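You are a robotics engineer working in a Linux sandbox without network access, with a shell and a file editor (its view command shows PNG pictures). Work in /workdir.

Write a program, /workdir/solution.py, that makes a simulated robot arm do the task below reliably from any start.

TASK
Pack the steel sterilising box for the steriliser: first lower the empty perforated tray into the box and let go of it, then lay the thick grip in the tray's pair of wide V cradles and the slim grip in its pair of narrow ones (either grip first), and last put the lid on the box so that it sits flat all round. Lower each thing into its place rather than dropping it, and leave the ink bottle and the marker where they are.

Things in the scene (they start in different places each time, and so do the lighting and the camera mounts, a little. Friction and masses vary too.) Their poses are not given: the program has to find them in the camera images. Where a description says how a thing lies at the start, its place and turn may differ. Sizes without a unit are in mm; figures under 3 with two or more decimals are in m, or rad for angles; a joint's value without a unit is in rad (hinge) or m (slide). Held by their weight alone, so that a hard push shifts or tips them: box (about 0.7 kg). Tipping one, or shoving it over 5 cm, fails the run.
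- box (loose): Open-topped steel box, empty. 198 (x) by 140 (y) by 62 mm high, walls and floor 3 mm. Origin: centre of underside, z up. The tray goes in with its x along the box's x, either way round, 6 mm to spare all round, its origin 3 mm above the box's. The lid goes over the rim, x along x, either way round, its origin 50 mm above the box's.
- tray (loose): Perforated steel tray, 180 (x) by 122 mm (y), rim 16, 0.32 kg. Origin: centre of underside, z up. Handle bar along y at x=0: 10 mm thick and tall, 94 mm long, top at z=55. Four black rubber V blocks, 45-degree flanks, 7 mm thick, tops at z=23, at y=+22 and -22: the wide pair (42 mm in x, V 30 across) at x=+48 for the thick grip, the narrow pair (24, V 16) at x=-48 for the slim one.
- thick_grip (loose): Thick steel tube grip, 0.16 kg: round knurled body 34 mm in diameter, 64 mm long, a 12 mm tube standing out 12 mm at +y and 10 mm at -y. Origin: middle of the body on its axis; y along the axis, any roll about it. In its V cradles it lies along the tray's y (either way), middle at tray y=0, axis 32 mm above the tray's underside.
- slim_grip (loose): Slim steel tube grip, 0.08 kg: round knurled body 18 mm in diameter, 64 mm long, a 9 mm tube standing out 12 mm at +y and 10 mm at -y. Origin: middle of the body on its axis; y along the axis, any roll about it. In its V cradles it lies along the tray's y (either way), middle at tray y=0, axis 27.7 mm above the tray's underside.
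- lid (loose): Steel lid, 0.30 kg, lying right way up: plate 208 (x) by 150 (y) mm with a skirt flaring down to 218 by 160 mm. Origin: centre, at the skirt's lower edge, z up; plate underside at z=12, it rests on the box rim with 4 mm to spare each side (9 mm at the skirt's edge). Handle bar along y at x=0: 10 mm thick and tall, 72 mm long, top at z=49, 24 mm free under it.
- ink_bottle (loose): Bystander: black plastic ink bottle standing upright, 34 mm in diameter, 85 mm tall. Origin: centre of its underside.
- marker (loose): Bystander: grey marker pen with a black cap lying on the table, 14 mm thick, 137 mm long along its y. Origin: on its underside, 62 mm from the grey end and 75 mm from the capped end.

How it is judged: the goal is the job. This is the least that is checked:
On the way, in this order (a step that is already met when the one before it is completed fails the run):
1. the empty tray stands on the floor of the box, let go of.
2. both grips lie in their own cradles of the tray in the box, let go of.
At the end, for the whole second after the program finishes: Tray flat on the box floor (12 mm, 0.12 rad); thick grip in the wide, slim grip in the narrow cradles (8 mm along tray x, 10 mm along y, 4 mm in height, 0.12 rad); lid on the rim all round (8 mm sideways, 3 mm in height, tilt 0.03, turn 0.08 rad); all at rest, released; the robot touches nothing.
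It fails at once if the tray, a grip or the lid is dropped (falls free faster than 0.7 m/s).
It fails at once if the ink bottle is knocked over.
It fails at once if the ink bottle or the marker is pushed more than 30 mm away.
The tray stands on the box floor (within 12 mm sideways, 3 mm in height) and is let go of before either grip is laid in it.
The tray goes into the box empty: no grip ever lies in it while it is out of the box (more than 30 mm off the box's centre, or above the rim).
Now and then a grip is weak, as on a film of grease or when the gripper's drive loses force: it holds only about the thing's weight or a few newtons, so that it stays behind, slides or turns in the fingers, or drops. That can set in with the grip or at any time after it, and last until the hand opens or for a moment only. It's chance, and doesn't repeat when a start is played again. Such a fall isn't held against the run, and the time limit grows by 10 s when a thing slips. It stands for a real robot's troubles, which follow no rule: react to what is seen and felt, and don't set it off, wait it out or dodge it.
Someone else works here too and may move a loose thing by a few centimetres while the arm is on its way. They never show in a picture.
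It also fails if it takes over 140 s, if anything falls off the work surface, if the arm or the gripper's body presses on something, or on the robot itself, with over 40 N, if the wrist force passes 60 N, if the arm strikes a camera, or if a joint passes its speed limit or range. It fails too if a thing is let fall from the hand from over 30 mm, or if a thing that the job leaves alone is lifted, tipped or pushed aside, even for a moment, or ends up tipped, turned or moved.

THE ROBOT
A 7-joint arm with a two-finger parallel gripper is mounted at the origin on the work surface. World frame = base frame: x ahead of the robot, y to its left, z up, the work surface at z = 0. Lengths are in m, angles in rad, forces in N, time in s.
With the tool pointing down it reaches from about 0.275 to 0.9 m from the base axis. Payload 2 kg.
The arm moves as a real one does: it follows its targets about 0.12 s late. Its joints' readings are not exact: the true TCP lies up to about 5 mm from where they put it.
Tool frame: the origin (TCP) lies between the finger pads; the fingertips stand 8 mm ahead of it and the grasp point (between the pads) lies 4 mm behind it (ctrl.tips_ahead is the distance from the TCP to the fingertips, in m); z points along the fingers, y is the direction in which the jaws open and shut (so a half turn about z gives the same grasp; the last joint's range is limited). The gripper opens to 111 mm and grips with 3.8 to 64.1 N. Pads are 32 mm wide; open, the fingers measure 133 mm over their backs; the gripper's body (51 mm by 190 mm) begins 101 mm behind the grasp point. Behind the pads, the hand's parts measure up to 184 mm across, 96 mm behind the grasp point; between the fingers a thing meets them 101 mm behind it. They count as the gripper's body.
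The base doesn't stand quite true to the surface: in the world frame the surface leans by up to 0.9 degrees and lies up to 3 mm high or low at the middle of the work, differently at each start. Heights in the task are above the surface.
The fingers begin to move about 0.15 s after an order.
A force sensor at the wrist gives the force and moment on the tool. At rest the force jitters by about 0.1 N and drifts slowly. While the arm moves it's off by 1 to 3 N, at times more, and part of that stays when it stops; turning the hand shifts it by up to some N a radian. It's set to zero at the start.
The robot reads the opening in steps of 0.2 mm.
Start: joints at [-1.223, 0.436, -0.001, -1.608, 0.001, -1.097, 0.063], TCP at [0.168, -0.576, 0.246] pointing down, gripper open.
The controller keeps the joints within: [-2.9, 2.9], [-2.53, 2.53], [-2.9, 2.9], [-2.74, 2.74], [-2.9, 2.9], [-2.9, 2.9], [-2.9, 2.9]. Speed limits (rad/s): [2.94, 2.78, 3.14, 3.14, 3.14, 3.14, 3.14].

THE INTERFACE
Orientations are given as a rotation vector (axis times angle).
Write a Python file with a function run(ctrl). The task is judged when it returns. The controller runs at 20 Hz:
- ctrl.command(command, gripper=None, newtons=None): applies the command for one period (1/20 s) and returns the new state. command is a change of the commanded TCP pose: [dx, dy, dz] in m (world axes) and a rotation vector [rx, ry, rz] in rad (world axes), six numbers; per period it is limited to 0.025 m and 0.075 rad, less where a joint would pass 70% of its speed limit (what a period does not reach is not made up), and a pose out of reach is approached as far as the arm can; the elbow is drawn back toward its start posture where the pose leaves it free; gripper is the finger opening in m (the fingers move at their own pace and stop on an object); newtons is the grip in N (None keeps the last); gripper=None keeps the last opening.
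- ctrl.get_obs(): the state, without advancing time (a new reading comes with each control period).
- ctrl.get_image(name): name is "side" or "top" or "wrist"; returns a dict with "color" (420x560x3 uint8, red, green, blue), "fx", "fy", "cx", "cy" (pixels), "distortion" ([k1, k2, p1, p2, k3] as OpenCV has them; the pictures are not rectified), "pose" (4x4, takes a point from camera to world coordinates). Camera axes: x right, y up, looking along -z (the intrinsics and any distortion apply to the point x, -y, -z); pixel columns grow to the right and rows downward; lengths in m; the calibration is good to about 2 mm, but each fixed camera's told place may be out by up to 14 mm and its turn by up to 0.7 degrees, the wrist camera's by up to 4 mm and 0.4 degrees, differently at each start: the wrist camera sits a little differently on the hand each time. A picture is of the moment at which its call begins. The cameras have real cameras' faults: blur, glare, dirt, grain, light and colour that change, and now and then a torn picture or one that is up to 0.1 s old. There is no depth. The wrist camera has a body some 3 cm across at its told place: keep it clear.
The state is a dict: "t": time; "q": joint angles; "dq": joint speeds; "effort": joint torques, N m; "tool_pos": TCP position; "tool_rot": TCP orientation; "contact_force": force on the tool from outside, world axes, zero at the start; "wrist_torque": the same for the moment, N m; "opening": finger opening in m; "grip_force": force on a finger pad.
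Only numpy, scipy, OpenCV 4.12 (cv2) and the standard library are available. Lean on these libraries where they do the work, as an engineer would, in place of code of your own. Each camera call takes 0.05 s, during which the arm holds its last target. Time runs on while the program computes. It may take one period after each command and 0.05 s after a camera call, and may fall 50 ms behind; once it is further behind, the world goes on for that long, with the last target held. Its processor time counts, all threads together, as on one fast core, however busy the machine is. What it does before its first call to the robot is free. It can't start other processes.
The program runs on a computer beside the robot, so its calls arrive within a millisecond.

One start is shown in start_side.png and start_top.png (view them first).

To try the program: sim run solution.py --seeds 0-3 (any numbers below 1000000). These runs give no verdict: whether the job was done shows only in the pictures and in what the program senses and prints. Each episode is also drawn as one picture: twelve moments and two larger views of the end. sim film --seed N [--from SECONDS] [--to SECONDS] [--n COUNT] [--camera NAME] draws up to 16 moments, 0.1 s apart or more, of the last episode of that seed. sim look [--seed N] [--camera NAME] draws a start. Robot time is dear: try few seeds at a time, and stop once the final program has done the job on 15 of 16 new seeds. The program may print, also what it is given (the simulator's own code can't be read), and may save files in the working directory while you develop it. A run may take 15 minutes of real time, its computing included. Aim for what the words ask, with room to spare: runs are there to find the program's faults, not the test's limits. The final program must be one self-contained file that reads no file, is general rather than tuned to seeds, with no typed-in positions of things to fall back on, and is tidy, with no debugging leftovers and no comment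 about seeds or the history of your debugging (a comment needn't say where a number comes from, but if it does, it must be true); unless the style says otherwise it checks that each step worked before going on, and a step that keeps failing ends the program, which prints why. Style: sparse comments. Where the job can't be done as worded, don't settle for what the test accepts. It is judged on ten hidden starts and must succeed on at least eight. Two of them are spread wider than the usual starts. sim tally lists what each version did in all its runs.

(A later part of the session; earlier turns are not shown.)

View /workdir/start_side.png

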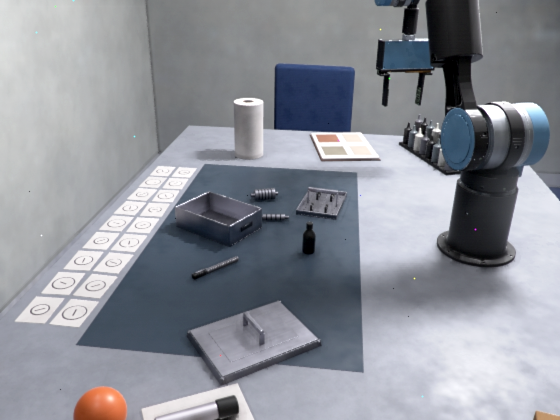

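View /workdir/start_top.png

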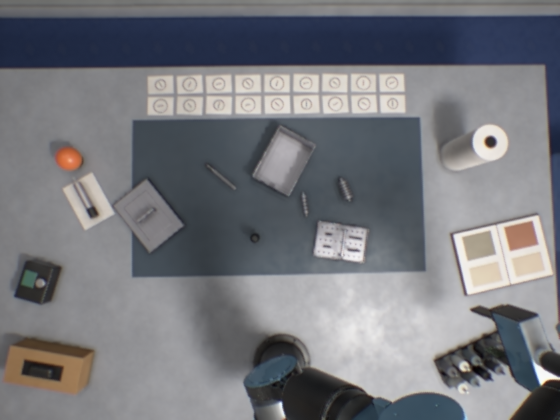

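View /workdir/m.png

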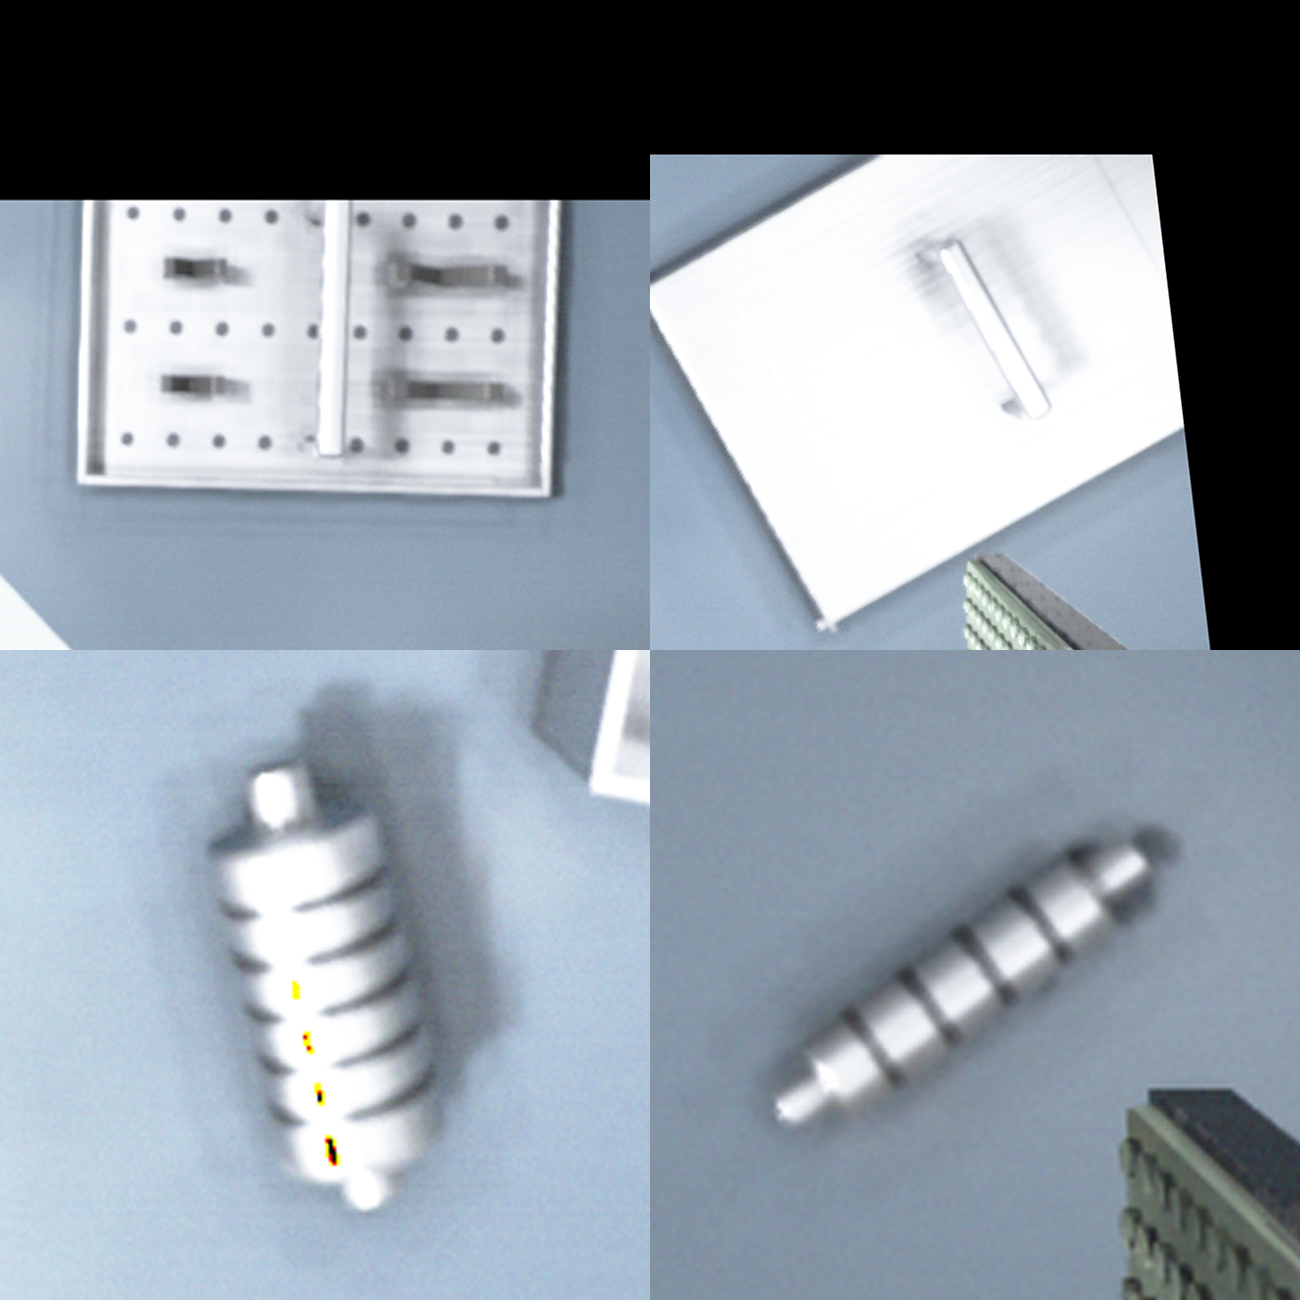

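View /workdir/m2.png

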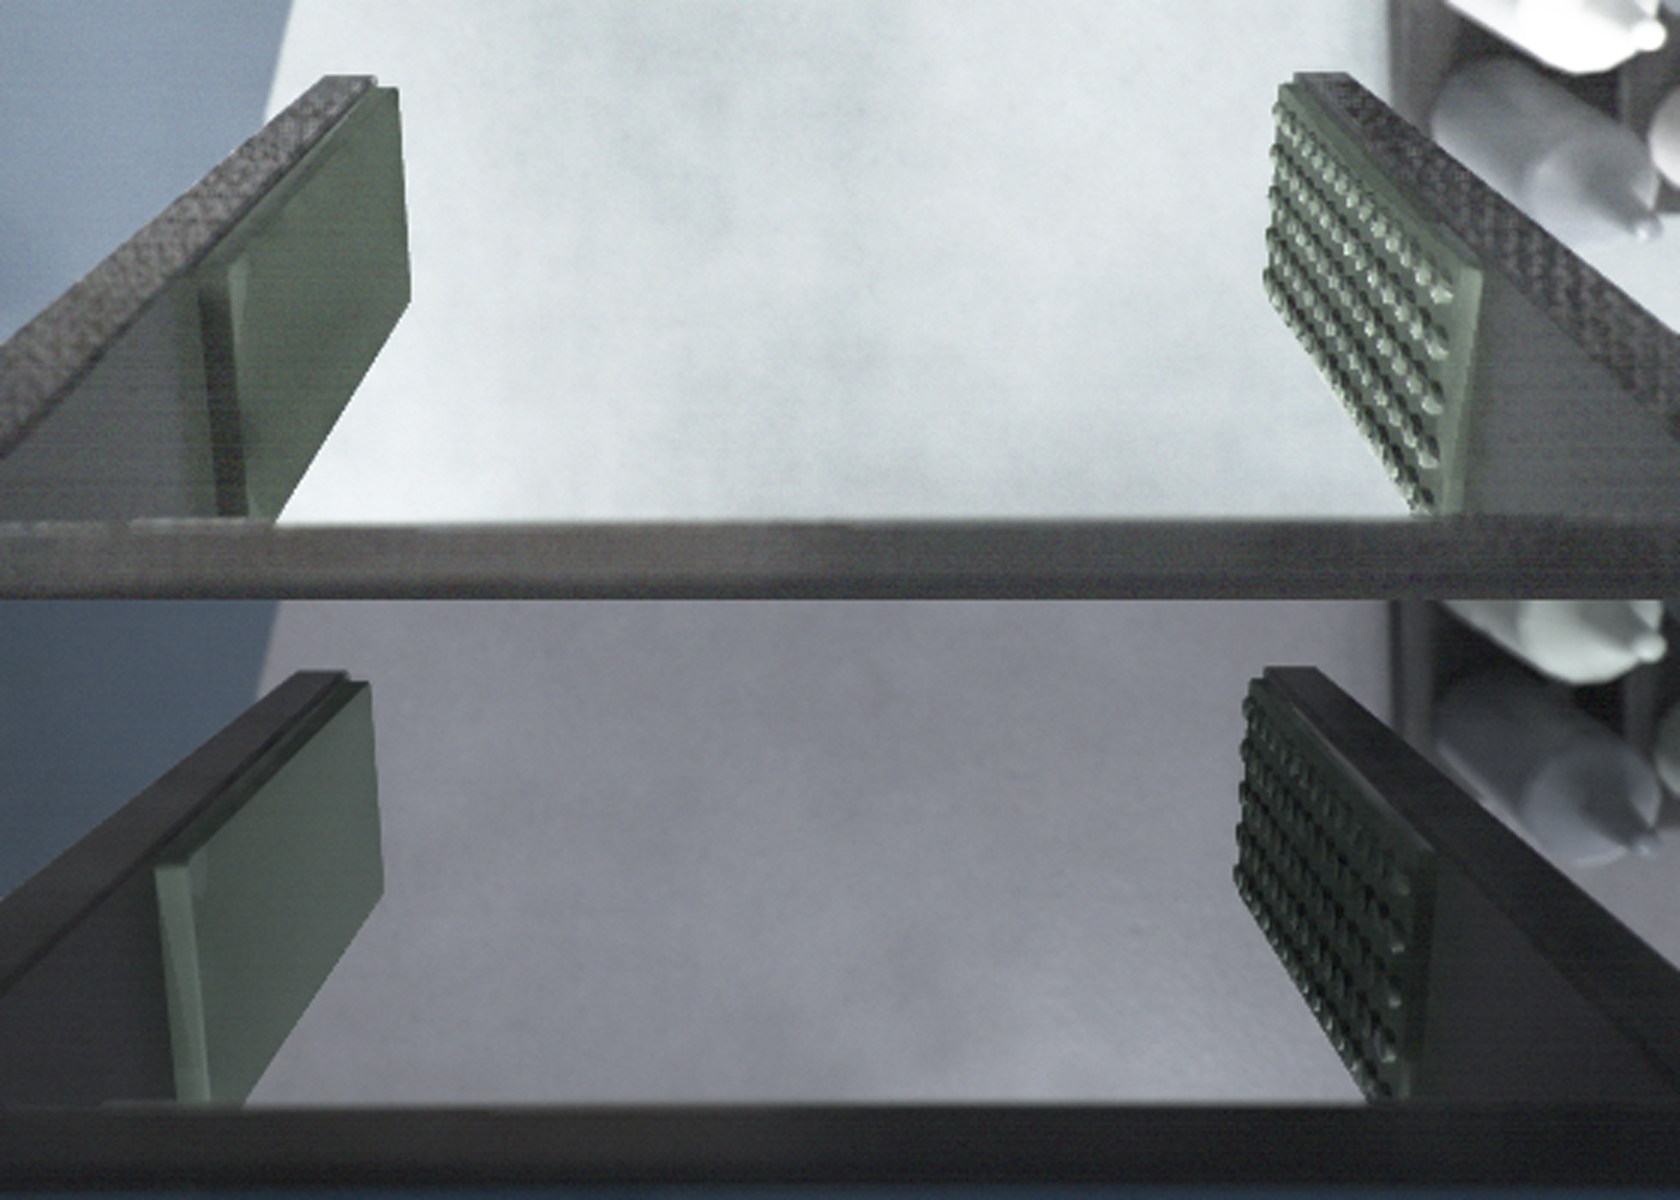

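```bash
cd /workdir; python3 -c "
import cv2,numpy as np
im=[cv2.putText(cv2.imread(f'tops/{i}.png')[80:320,80:480].copy(),str(i),(5,20),0,.7,(0,0,255),2) for i in range(13,45)]
cv2.imwrite('m.jpg',np.vstack([np.hstack(im[i:i+4]) for i in range(0,32,4)]))"
```

View /workdir/m.jpg

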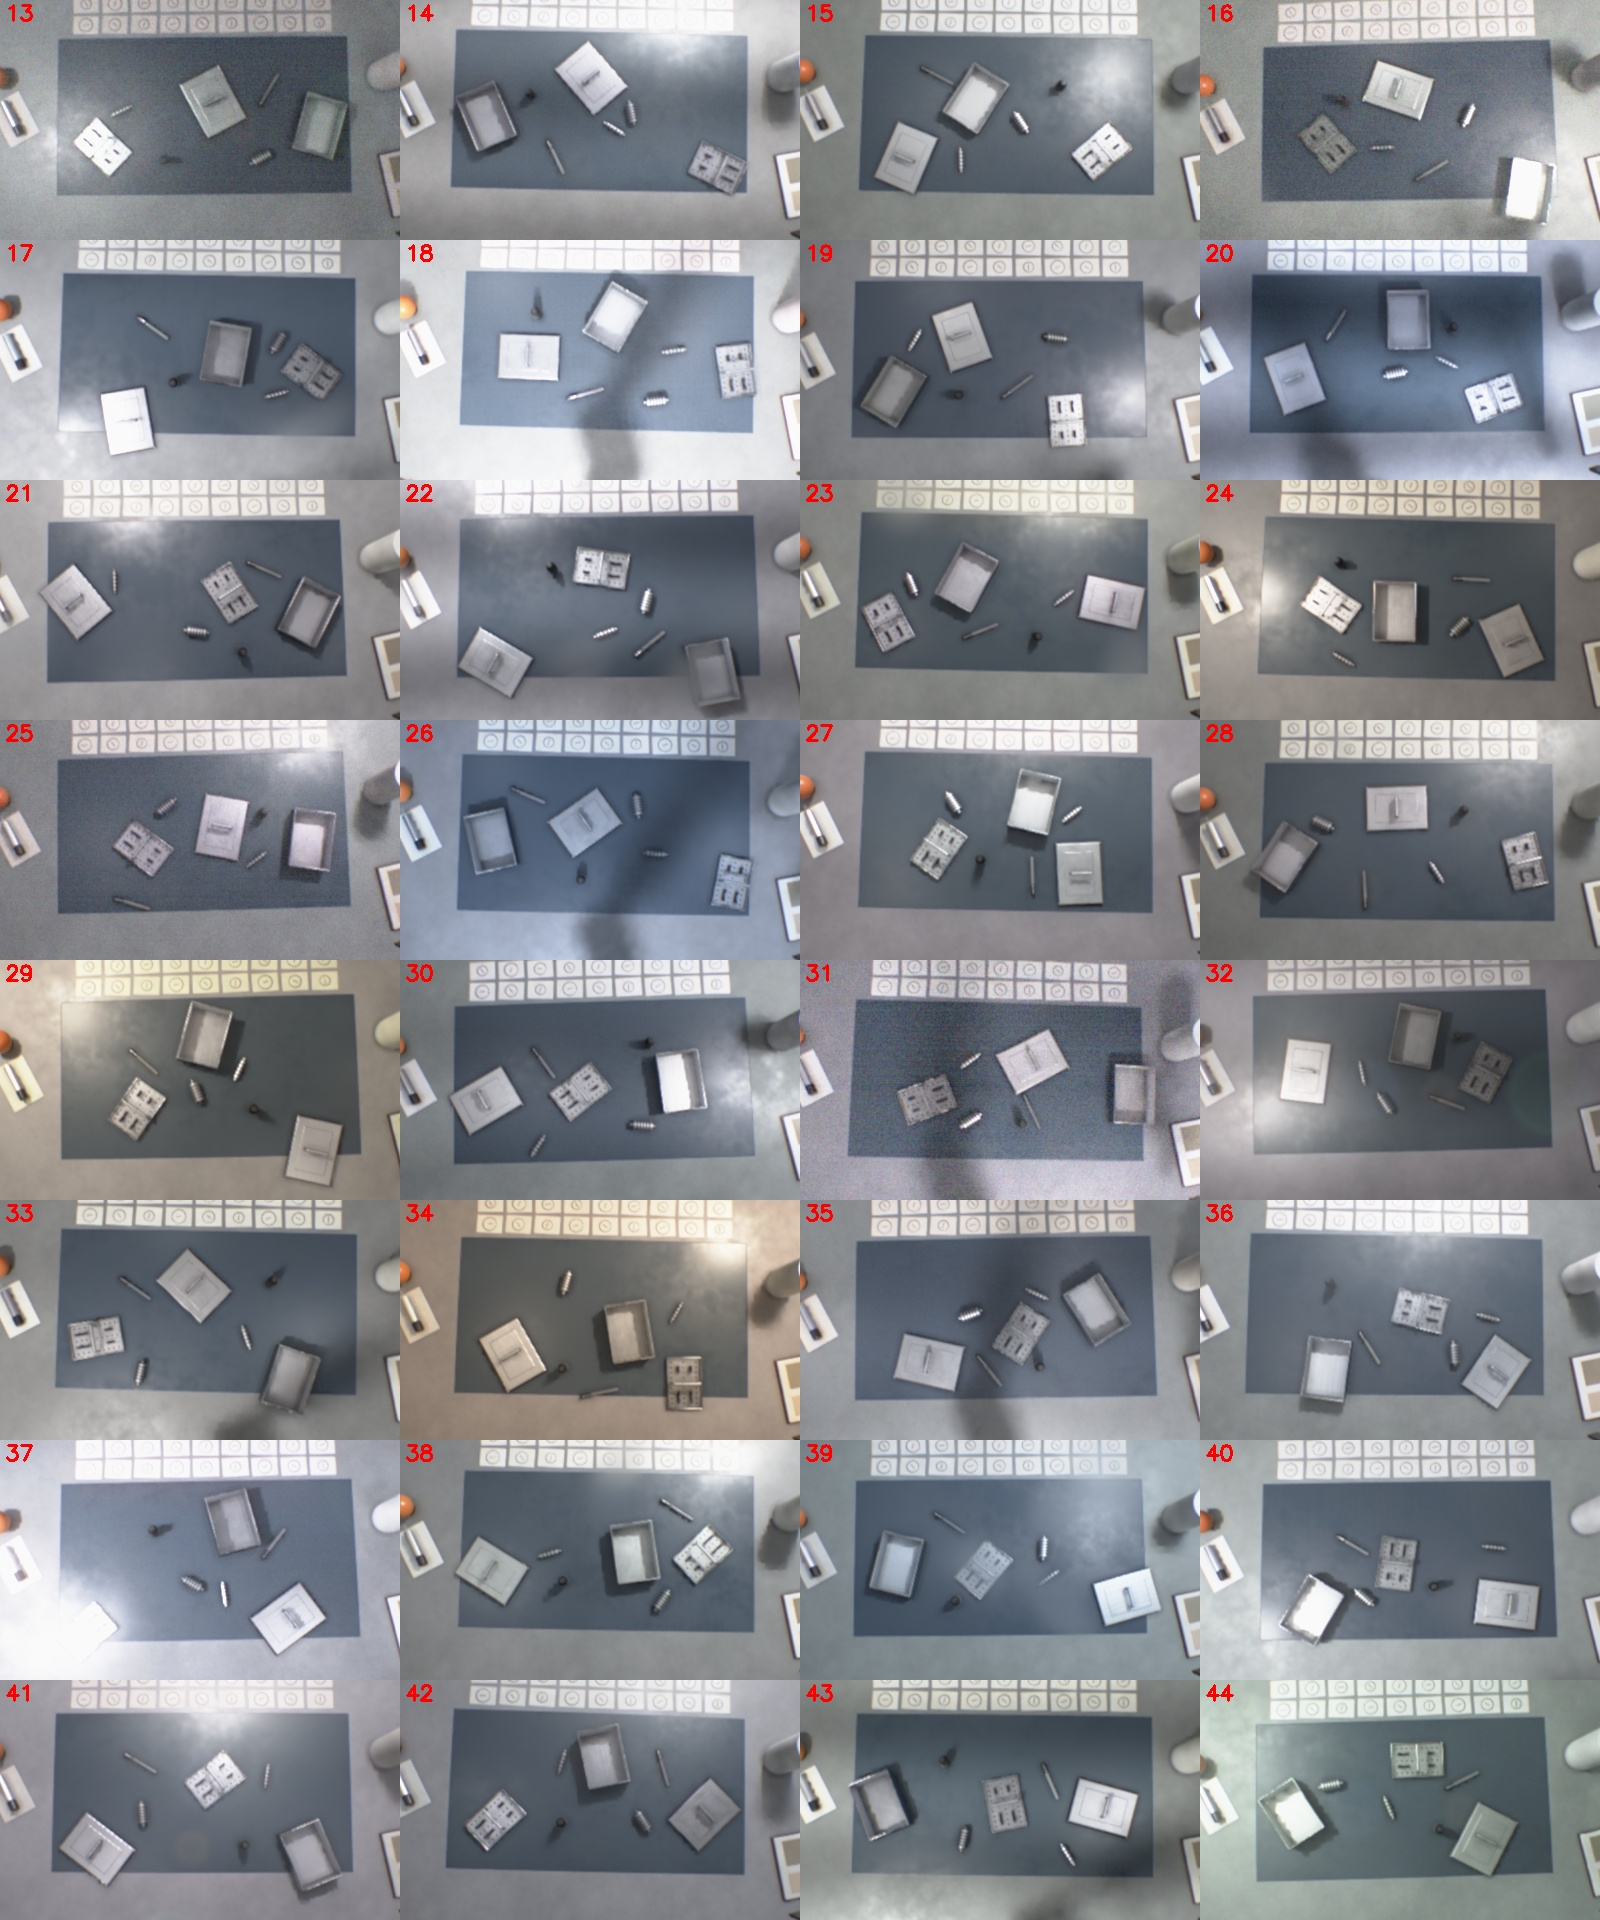

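```bash
cd /workdir; cat > probe.py <<'E'
import numpy as np, pickle, time, os
from scipy.spatial.transform import Rotation as R
def run(ctrl):
    o=ctrl.get_obs(); D=[]
    for n in ['top','side','wrist']: D.append((n,[ctrl.get_image(n) for k in range(3)],o))
    p=np.array(o['tool_pos']);r=R.from_rotvec(o['tool_rot'])
    for a in np.linspace(-.96,.96,7):
        g=np.array([.61*np.cos(a),.61*np.sin(a),.42]); gr=R.from_euler('z',a)*R.from_euler('x',np.pi)
        d=g-p; w=(gr*r.inv()).as_rotvec(); N=int(np.linalg.norm(d)*1.9/.024)+1
        s=np.linspace(0,1,N+1);s=s**3*(10-15*s+6*s*s)
        for ds in np.diff(s): ctrl.command(np.r_[d*ds,w*ds])
        p,r=g,gr
        e=[]
        for k in range(8): o=ctrl.command(np.zeros(6)); e.append(round(1000*float(np.linalg.norm(o['tool_pos']-g)),1))
        D.append(('wrist',[ctrl.get_image('wrist') for k in range(3)],o))
    f='data/sweep_%d.pk'%time.time_ns(); print(f,e)
    pickle.dump(D,open(f,'wb'))
E
for s in 0 1 11 22 31 37 40; do sim run probe.py --seeds $s | grep -E "ran|data|peaks"; mv data/sweep_1*.pk data/sw$s.pk; done
python3 -c "
import cv2,numpy as np,pickle
rows=[]
for s in (0,1,11,22,31,37,40):
    D=pickle.load(open(f'data/sw{s}.pk','rb'))
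    print({k:v for k,v in D[2][1][0].items() if k not in('color','pose')},D[2][1][0]['pose'][:3,3])
    rows.append(np.hstack([d[1][1]['color'][:,:,::-1] for d in D[3:]]))
cv2.imwrite('m.jpg',cv2.resize(np.vstack(rows),None,fx=.5,fy=.5,interpolation=cv2.INTER_AREA))"
```

View /workdir/m.jpg

```text
seed 0: ran (11.45 s)
  peaks (forces smoothed over 0.04 s; joint_speed as a share of its limit): {'wrist_N': 2.31, 'joint_speed': 0.22}
    data/sweep_1799215711519574083.pk [3.5, 3.5, 1.4, 1.2, 2.7, 3.1, 2.9, 2.4]
seed 1: ran (11.45 s)
  peaks (forces smoothed over 0.04 s; joint_speed as a share of its limit): {'wrist_N': 2.3, 'joint_speed': 0.22}
    data/sweep_1799215728605232033.pk [3.5, 3.5, 1.4, 1.1, 2.6, 3.1, 2.8, 2.3]
seed 11: ran (11.45 s)
  peaks (forces smoothed over 0.04 s; joint_speed as a share of its limit): {'wrist_N': 2.3, 'joint_speed': 0.22}
    data/sweep_1799215744185129267.pk [3.3, 3.2, 1.2, 1.6, 3.1, 3.5, 3.3, 2.8]
seed 22: ran (11.45 s)
  peaks (forces smoothed over 0.04 s; joint_speed as a share of its limit): {'wrist_N': 2.3, 'joint_speed': 0.22}
    data/sweep_1799215761124868713.pk [3.5, 3.5, 1.4, 1.2, 2.7, 3.1, 2.9, 2.4]
seed 31: ran (11.45 s)
  peaks (forces smoothed over 0.04 s; joint_speed as a share of its limit): {'wrist_N': 2.3, 'joint_speed': 0.22}
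    data/sweep_1799215777251727888.pk [3.6, 3.6, 1.5, 1.1, 2.6, 3.0, 2.8, 2.3]
seed 37: ran (11.45 s)
  peaks (forces smoothed over 0.04 s; joint_speed as a share of its limit): {'wrist_N': 2.3, 'joint_speed': 0.22}
    data/sweep_1799215792752003435.pk [3.6, 3.6, 1.5, 1.1, 2.6, 3.0, 2.8, 2.3]
seed 40: ran (11.45 s)
  peaks (forces smoothed over 0.04 s; joint_speed as a share of its limit): {'wrist_N': 2.3, 'joint_speed': 0.22}
    data/sweep_1799215808142581173.pk [3.5, 3.5, 1.4, 1.1, 2.6, 3.1, 2.8, 2.3]
{'fx': 530.5124999999999, 'fy': 530.5124999999999, 'cx': 276.875, 'cy': 214.3125, 'distortion': array([0.0227, 0.    , 0.    , 0.    , 0.    ])} [ 0.18733772 -0.64183995  0.43552127]
{'fx': 530.5124999999999, 'fy': 530.5124999999999, 'cx': 276.875, 'cy': 214.3125, 'distortion': array([0.0227, 0.    , 0.    , 0.    , 0.    ])} [ 0.18729169 -0.64176545  0.43596907]
{'fx': 530.5124999999999, 'fy': 530.5124999999999, 'cx': 276.875, 'cy': 214.3125, 'distortion': array([0.0227, 0.    , 0.    , 0.    , 0.    ])} [ 0.18723627 -0.64158379  0.43517079]
{'fx': 530.5124999999999, 'fy': 530.5124999999999, 'cx': 276.875, 'cy': 214.3125, 'distortion': array([0.0227, 0.    , 0.    , 0.    , 0.    ])} [ 0.1873268  -0.64184966  0.43552508]
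{'fx': 530.5124999999999, 'fy': 530.5124999999999, 'cx': 276.875, 'cy': 214.3125, 'distortion': array([0.0227, 0.    , 0.    , 0.    , 0.    ])} [ 0.18730904 -0.6417564   0.4359712 ]
{'fx': 530.5124999999999, 'fy': 530.5124999999999, 'cx': 276.875, 'cy': 214.3125, 'distortion': array([0.0227, 0.    , 0.    , 0.    , 0.    ])} [ 0.18729374 -0.6417701   0.43597561]
{'fx': 530.5124999999999, 'fy': 530.5124999999999, 'cx': 276.875, 'cy': 214.3125, 'distortion': array([0.0227, 0.    , 0.    , 0.    , 0.    ])} [ 0.18729121 -0.64176663  0.43596836]
```

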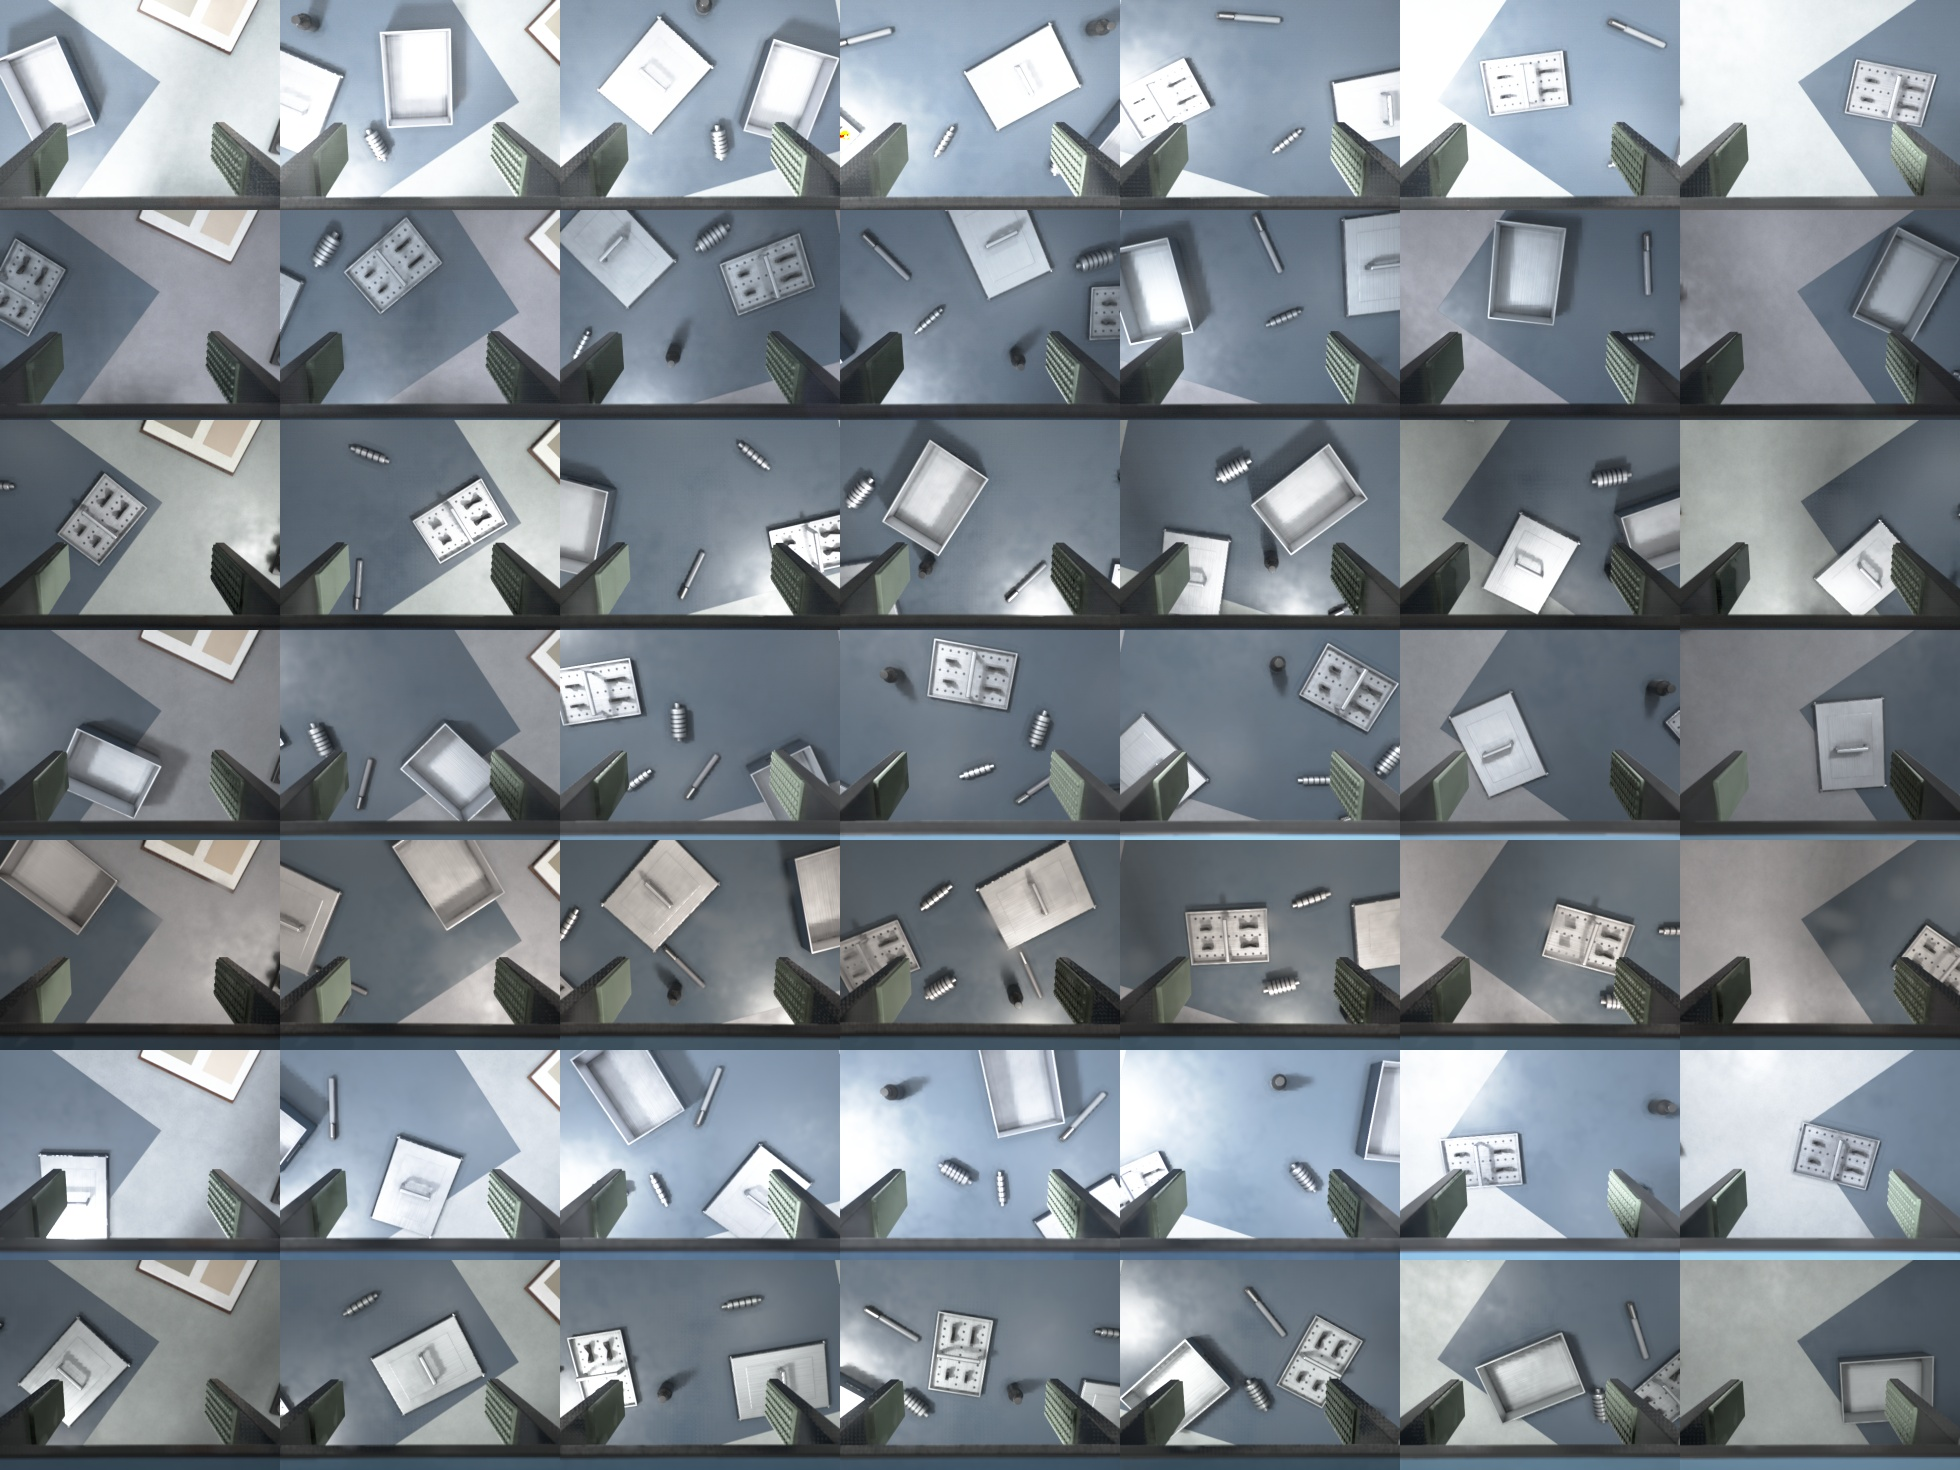

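```bash
cd /workdir; cat > vis.py <<'E'
"""Pack the sterilising box: tray, both grips, lid.

Things are found by fitting 3-D edge models to wrist pictures. Poses are 4x4 matrices.
"""
import cv2
import numpy as np
from scipy import fft, ndimage, optimize
from scipy.spatial.transform import Rotation

cv2.setNumThreads(1)
MM = 0.001


def pose(position=(0, 0, 0), yaw=0.0):
    T = np.eye(4)
    T[:2, :2] = [[np.cos(yaw), -np.sin(yaw)], [np.sin(yaw), np.cos(yaw)]]
    T[:3, 3] = position
    return T


def yaw_of(T):
    return np.arctan2(T[1, 0], T[0, 0])


def wrap(angle, period=2 * np.pi):
    return (angle + period / 2) % period - period / 2


def apply(T, points):
    return points @ T[:3, :3].T + T[:3, 3]


# ---------------------------------------------------------------- edge models
# Given in mm. A row holds a point, its tangent, and how much the edge counts if its contrast is
# reversed; seen from above, the brighter side is normally to the left of the tangent.

def line(a, b, step=5.0, reverse=0.5):
    a, b = np.array(a, float), np.array(b, float)
    length = np.linalg.norm(b - a)
    n = max(1, round(length / step))
    points = a + np.outer((np.arange(n) + 0.5) / n, b - a)
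    return np.c_[points * MM, np.tile((b - a) / length, (n, 1)), np.full(n, reverse)]


def rectangle(w, h, z, x=0, y=0, dark=False, **style):
    corners = [(x + i * w / 2, y + j * h / 2, z) for i, j in ((-1, -1), (1, -1), (1, 1), (-1, 1))]
    if dark:
        corners.reverse()
    return np.vstack([line(corners[i - 1], corners[i], **style) for i in range(4)])


def bar_sides(width, y0, y1, z, **style):
    return np.vstack([line((width / 2, y0, z), (width / 2, y1, z), **style),
                      line((-width / 2, y1, z), (-width / 2, y0, z), **style)])


def arc(radius, y, bright_side, count, reverse):
    a = np.linspace(-0.9, 0.9, count)
    s, c, zero = np.sin(a), np.cos(a), np.zeros(count)
    return np.c_[np.c_[radius * s, zero + y, radius * c] * MM, bright_side * np.c_[c, zero, -s], zero + reverse]


def grip_edges(radius, tube, rings):
    parts = [arc(radius, y + 1.3 * side, side, 7, -0.5) for y in rings for side in (-1, 1)]
    parts += [bar_sides(2 * radius - 2, -32, 32, 0, step=3),
              bar_sides(2 * tube - 1, 34, 42, 0, step=2), bar_sides(2 * tube - 1, -42, -34, 0, step=2)]
    for side in (-1, 1):
        parts += [arc(radius, 32 * side, -side, 6, 0.5), arc(tube, 43 * side, -side, 3, 0.5)]
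    return np.vstack(parts)


EDGES = {
    "box": np.vstack([rectangle(198, 140, 62), rectangle(192, 134, 62, dark=True)]),
    "tray": np.vstack(
        [rectangle(180, 122, 16), rectangle(175, 117, 16, dark=True, step=10)]
        + [rectangle(w, 7, 20, x, y, dark=True, reverse=0) for x, w in ((48, 42), (-48, 24)) for y in (-22, 22)]),
    "lid": np.vstack([rectangle(210, 152, 15), rectangle(218, 160, 1, step=10, reverse=1),
                      rectangle(10, 72, 47)]),
    "thick grip": grip_edges(17, 6, 10.5 * np.arange(-2, 3)),
    "slim grip": grip_edges(9, 4.5, 14 * np.arange(-1.5, 2)),
    "marker": rectangle(13, 137, 7, reverse=1),
}


class View:
    """A wrist picture as gradients, with what the hand hides masked out."""

    def __init__(self, shots, correction, tool, opening, held=None):
        shot = shots[len(shots) // 2]
        self.K = np.array([[shot["fx"], 0, shot["cx"]], [0, shot["fy"], shot["cy"]], [0, 0, 1]])
        self.tool, self.opening = tool, opening
        self.camera = shot["pose"] @ np.diag([1.0, -1, -1, 1]) @ correction
        a, b, c = (s["color"] for s in shots)
        median = np.maximum(np.minimum(a, b), np.minimum(np.maximum(a, b), c))
        grey = median.astype(np.float32) @ np.float32([0.6, 0.4, 0])
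        self.grey = cv2.GaussianBlur(cv2.undistort(grey, self.K, np.array(shot["distortion"])), (0, 0), 0.7)
        self.gx = cv2.Scharr(self.grey, cv2.CV_32F, 1, 0, scale=1 / 32)
        self.gy = cv2.Scharr(self.grey, cv2.CV_32F, 0, 1, scale=1 / 32)
        size = np.hypot(self.gx, self.gy)
        scale = size + 3 + 2 * np.median(size[::4, ::4])
        self.gx /= scale
        self.gy /= scale
        self.mask = np.zeros_like(self.grey)
        self.mask[6:-6, 6:-6] = 1
        self.frame = self.mask.copy()
        for side in (-1, 1):
            self.hide(tool @ pose((0, side * (opening / 2 + 0.005), -0.046)), (0.034, 0.011, 0.108))
        self.hide(tool @ pose((0, 0, -0.125)), (0.051, 0.19, 0.04))
        if held is not None:
            self.hide(*held)

    def hide(self, centre, size):
        corners = (np.array(list(np.ndindex(2, 2, 2))) - 0.5) * size
        hull = cv2.convexHull(self.project(apply(centre, corners)).round().astype(np.int32))
        cv2.fillConvexPoly(self.mask, hull, 0)
        cv2.polylines(self.mask, [hull], True, 0, 10)

    def project(self, points):
        p = (points - self.camera[:3, 3]) @ (self.camera[:3, :3] @ self.K.T)
        return p[..., :2] / np.maximum(p[..., 2:], 1e-3)

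    def to_plane(self, image, corner, z, cell, shape):
        """Resample onto a level grid whose columns run along x and rows along y."""
        grid = np.c_[[cell, 0, 0], [0, cell, 0], np.r_[corner, z] - self.camera[:3, 3]]
        H = self.K @ self.camera[:3, :3].T @ grid
        return cv2.warpPerspective(image, H, shape[::-1], flags=cv2.INTER_LINEAR | cv2.WARP_INVERSE_MAP)


def sample(image, pixels):
    return cv2.remap(image, pixels.astype(np.float32), None, cv2.INTER_LINEAR)


PROFILE_STEP = 0.5


def edge_profiles(views, edges, T, reach, masked=True):
    """Edge strength along each visible model point's normal, and its motion per unit of pose change."""
    points, tangents = apply(T, edges[:, :3]), edges[:, 3:6] @ T[:3, :3].T
    offsets = np.arange(-reach, reach + PROFILE_STEP / 2, PROFILE_STEP)
    motions = np.concatenate([np.broadcast_to(np.eye(3)[:, None], (3,) + points.shape),
                              np.cross(np.eye(3)[:, None], points - T[:3, 3])])
    profiles, jacobians = [np.zeros((0, len(offsets)))], [np.zeros((0, 6))]
    for view in views:
        pixels = view.project(points)
        mask = view.mask if masked else view.frame
        seen = sample(mask, pixels[None])[0] > 0.99
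        if not seen.any():
            continue
        pixels = pixels[seen]
        t = view.project(points[seen] + 1e-4 * tangents[seen]) - pixels
        t /= np.linalg.norm(t, axis=1, keepdims=True) + 1e-12
        n = np.c_[t[:, 1], -t[:, 0]]
        along = pixels[:, None] + offsets[:, None] * n[:, None]
        gx, gy = sample(view.gx, along), sample(view.gy, along)
        across = gx * n[:, :1] + gy * n[:, 1:]
        across = np.where(across > 0, across, -across * edges[seen, 6:])
        profiles.append((across - 0.7 * np.abs(gx * t[:, :1] + gy * t[:, 1:])) * sample(mask, along))
        shift = (view.project(points[seen] + 1e-5 * motions[:, seen]) - pixels) / 1e-5
        jacobians.append((shift * n).sum(2).T)
    return np.vstack(profiles), np.vstack(jacobians)


def refine(views, edges, T, span, masked=True):
    """Best pose within +-span (x, y, z and turns about them); returns pose, score, share seen."""
    span = np.array(span, float)
    free = span > 0
    T = T.copy()
    for shrink, blurs in ((1.0, (5, 2.5, 1.2)), (0.3, (1.2, 0.6))):
        reach = 24
        profiles, J = edge_profiles(views, edges, T, reach, masked)
        if len(J) < 12:
            return T, 0.0, 0.0
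        J = J[:, free] * span[free] / PROFILE_STEP
        rows, width = np.arange(len(J)), profiles.shape[1]
        x = np.zeros(free.sum())
        for blur in blurs:
            value = ndimage.gaussian_filter1d(profiles, blur / PROFILE_STEP, axis=1)
            slope = np.gradient(value, axis=1)

            def cost(x):
                at = np.clip(J @ x + (width - 1) / 2, 0, width - 1.001)
                i = at.astype(int)
                f = at - i
                return (-np.mean(value[rows, i] * (1 - f) + value[rows, i + 1] * f),
                        -(slope[rows, i] * (1 - f) + slope[rows, i + 1] * f) @ J / len(J))

            x = optimize.minimize(cost, x, jac=True, method="L-BFGS-B", bounds=[(-shrink, shrink)] * len(x),
                                  options={"maxfun": 30, "ftol": 1e-6}).x
        change = np.zeros(6)
        change[free] = x * span[free]
        T[:3, 3] += change[:3]
        T[:3, :3] = Rotation.from_rotvec(change[3:]).as_matrix() @ T[:3, :3]
    profiles, _ = edge_profiles(views, edges, T, 1, masked)
    return T, (profiles.max(1).mean() if len(profiles) else 0.0), len(profiles) / len(edges)


def finger_edges(opening, hw=16.3, pw=14.7, th=10, zt=8):
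    y = opening / 2 / MM
    parts = []
    for s in (-1, 1):
        parts += [line((hw, s * (y + th), 8), (hw, s * (y + th), -45), 2, 1),
                  line((hw, s * (y + 4), 8), (hw, s * (y + th), 8), 0.5, 1),
                  line((-pw, s * y, zt), (pw, s * y, zt), 1, 1),
                  line((-pw, s * y, zt), (-pw, s * y, -30), 2, 1)]
    return np.vstack(parts)
E
cat > t1.py <<'E'
from vis import *
import pickle
np.set_printoptions(precision=2,suppress=True,linewidth=150)
def tool(o):
    T=pose(o['tool_pos']);T[:3,:3]=Rotation.from_rotvec(o['tool_rot']).as_matrix();return T
S={}
for s in (0,1,11,22,31,37,40):
    D=pickle.load(open(f'data/sw{s}.pk','rb'))
    M=np.linalg.inv(tool(D[2][2]))@D[2][1][0]['pose']
    if s==0:M0=M
    S[s]=[View(d[1],np.eye(4),d[1][1]['pose']@np.linalg.inv(M0),d[2]['opening']) for d in D[3:]]
    if __name__=='__main__':print([(np.linalg.inv(tool(d[2]))@d[1][0]['pose'])[:3,3]*1000 for d in D[3::3]])
def draw(v,E,T,k=3):
    im=cv2.cvtColor(cv2.resize(v.grey,None,fx=k,fy=k,interpolation=cv2.INTER_CUBIC).clip(0,255).astype('u1'),8)
    for p in v.project(apply(T,E[:,:3])): cv2.circle(im,tuple(((p+.5)*k-.5).round().astype(int).tolist()),1,(0,0,255),-1)
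    return im
if __name__=='__main__':
  def f(p,show=False):
    tot=0;ims=[]
    for s,V in S.items():
        import copy
        W=[copy.copy(v) for v in V]
        for w in W:w.camera=np.linalg.inv(w.tool)@w.camera
        E=finger_edges(V[0].opening,*p)
        T,sc,n=refine(W,E,np.eye(4),[.007,.007,.007,0,0,0],False)
        T,sc,n=refine(W,E,T,[.003,.003,.003,.012,.012,.012],False)
        tot+=sc
        if show: print(s,T[:3,3]*1000,np.degrees(Rotation.from_matrix(T[:3,:3]).as_rotvec()),sc);ims.append(draw(W[0],E,T)[690:1200])
    if show:cv2.imwrite('m.png',np.vstack(ims[:3]))
    return -tot/7
  x0=np.array([16.3,14.7,10,8]);f(x0,True)
  r=optimize.minimize(f,x0,method='Nelder-Mead',options=dict(maxfev=60,initial_simplex=np.vstack([x0,x0+np.eye(4)*.6])));print(r.x,r.fun);f(r.x,True)
E
time OMP_NUM_THREADS=1 python3 t1.py
```

View /workdir/m.png

```text
[array([  68.53,   -0.04, -189.51]), array([  68.53,   -0.03, -189.5 ]), array([  68.53,   -0.03, -189.51])]
[array([  68.53,   -0.03, -189.51]), array([  68.53,   -0.03, -189.52]), array([  68.53,   -0.02, -189.52])]
[array([  68.53,   -0.03, -189.51]), array([  68.52,   -0.03, -189.51]), array([  68.52,   -0.02, -189.52])]
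[array([  68.53,   -0.03, -189.51]), array([  68.53,   -0.03, -189.52]), array([  68.53,   -0.03, -189.51])]
[array([  68.5 ,    0.2 , -189.41]), array([  68.52,   -0.03, -189.52]), array([  68.52,   -0.02, -189.51])]
[array([  68.53,   -0.03, -189.52]), array([  68.53,   -0.02, -189.52]), array([  68.53,   -0.03, -189.52])]
[array([  68.53,   -0.03, -189.51]), array([  68.53,   -0.03, -189.51]), array([  68.53,   -0.03, -189.5 ])]
0 [-3.49  0.54 -2.97] [ 0.05 -0.28 -0.19] 0.7368767353235636
1 [-2.94 -3.21 -2.45] [-0.2  -0.25 -0.3 ] 0.7011996225639021
11 [-4.27  1.14 -0.62] [-0.51 -0.06  0.05] 0.739175765074668
22 [-2.36  0.16 -0.83] [-0.39  0.26 -0.44] 0.6006465023986388
31 [ 0.76  2.84 -2.71] [-0.49 -0.1   0.17] 0.6982019711271082
37 [-1.9  -1.38  0.61] [-0.45  0.19 -0.02] 0.7338468530360506
40 [-1.96 -3.2   0.84] [ 0.07 -0.28 -0.21] 0.7232901180712983
[16.35 13.85  8.59  8.99] -0.7347870631271455
0 [-2.9   0.63 -4.37] [ 0.14 -0.69 -0.2 ] 0.7687429832971705
1 [-2.46 -3.1  -3.79] [-0.06 -0.69 -0.23] 0.7328868130609617
11 [-3.82  1.19 -1.81] [-0.39 -0.69  0.09] 0.764547451474229
22 [-2.08  0.12 -1.77] [-0.47 -0.69 -0.51] 0.6349448497828034
31 [ 1.16  2.9  -3.87] [-0.36 -0.69  0.21] 0.7230522336754879
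37 [-1.47 -1.23 -0.55] [-0.21 -0.67  0.03] 0.7671355856319249
40 [-1.41 -3.06 -0.53] [ 0.19 -0.69 -0.2 ] 0.7521995249674408

real	0m29.950s
user	0m29.459s
sys	0m0.405s
```

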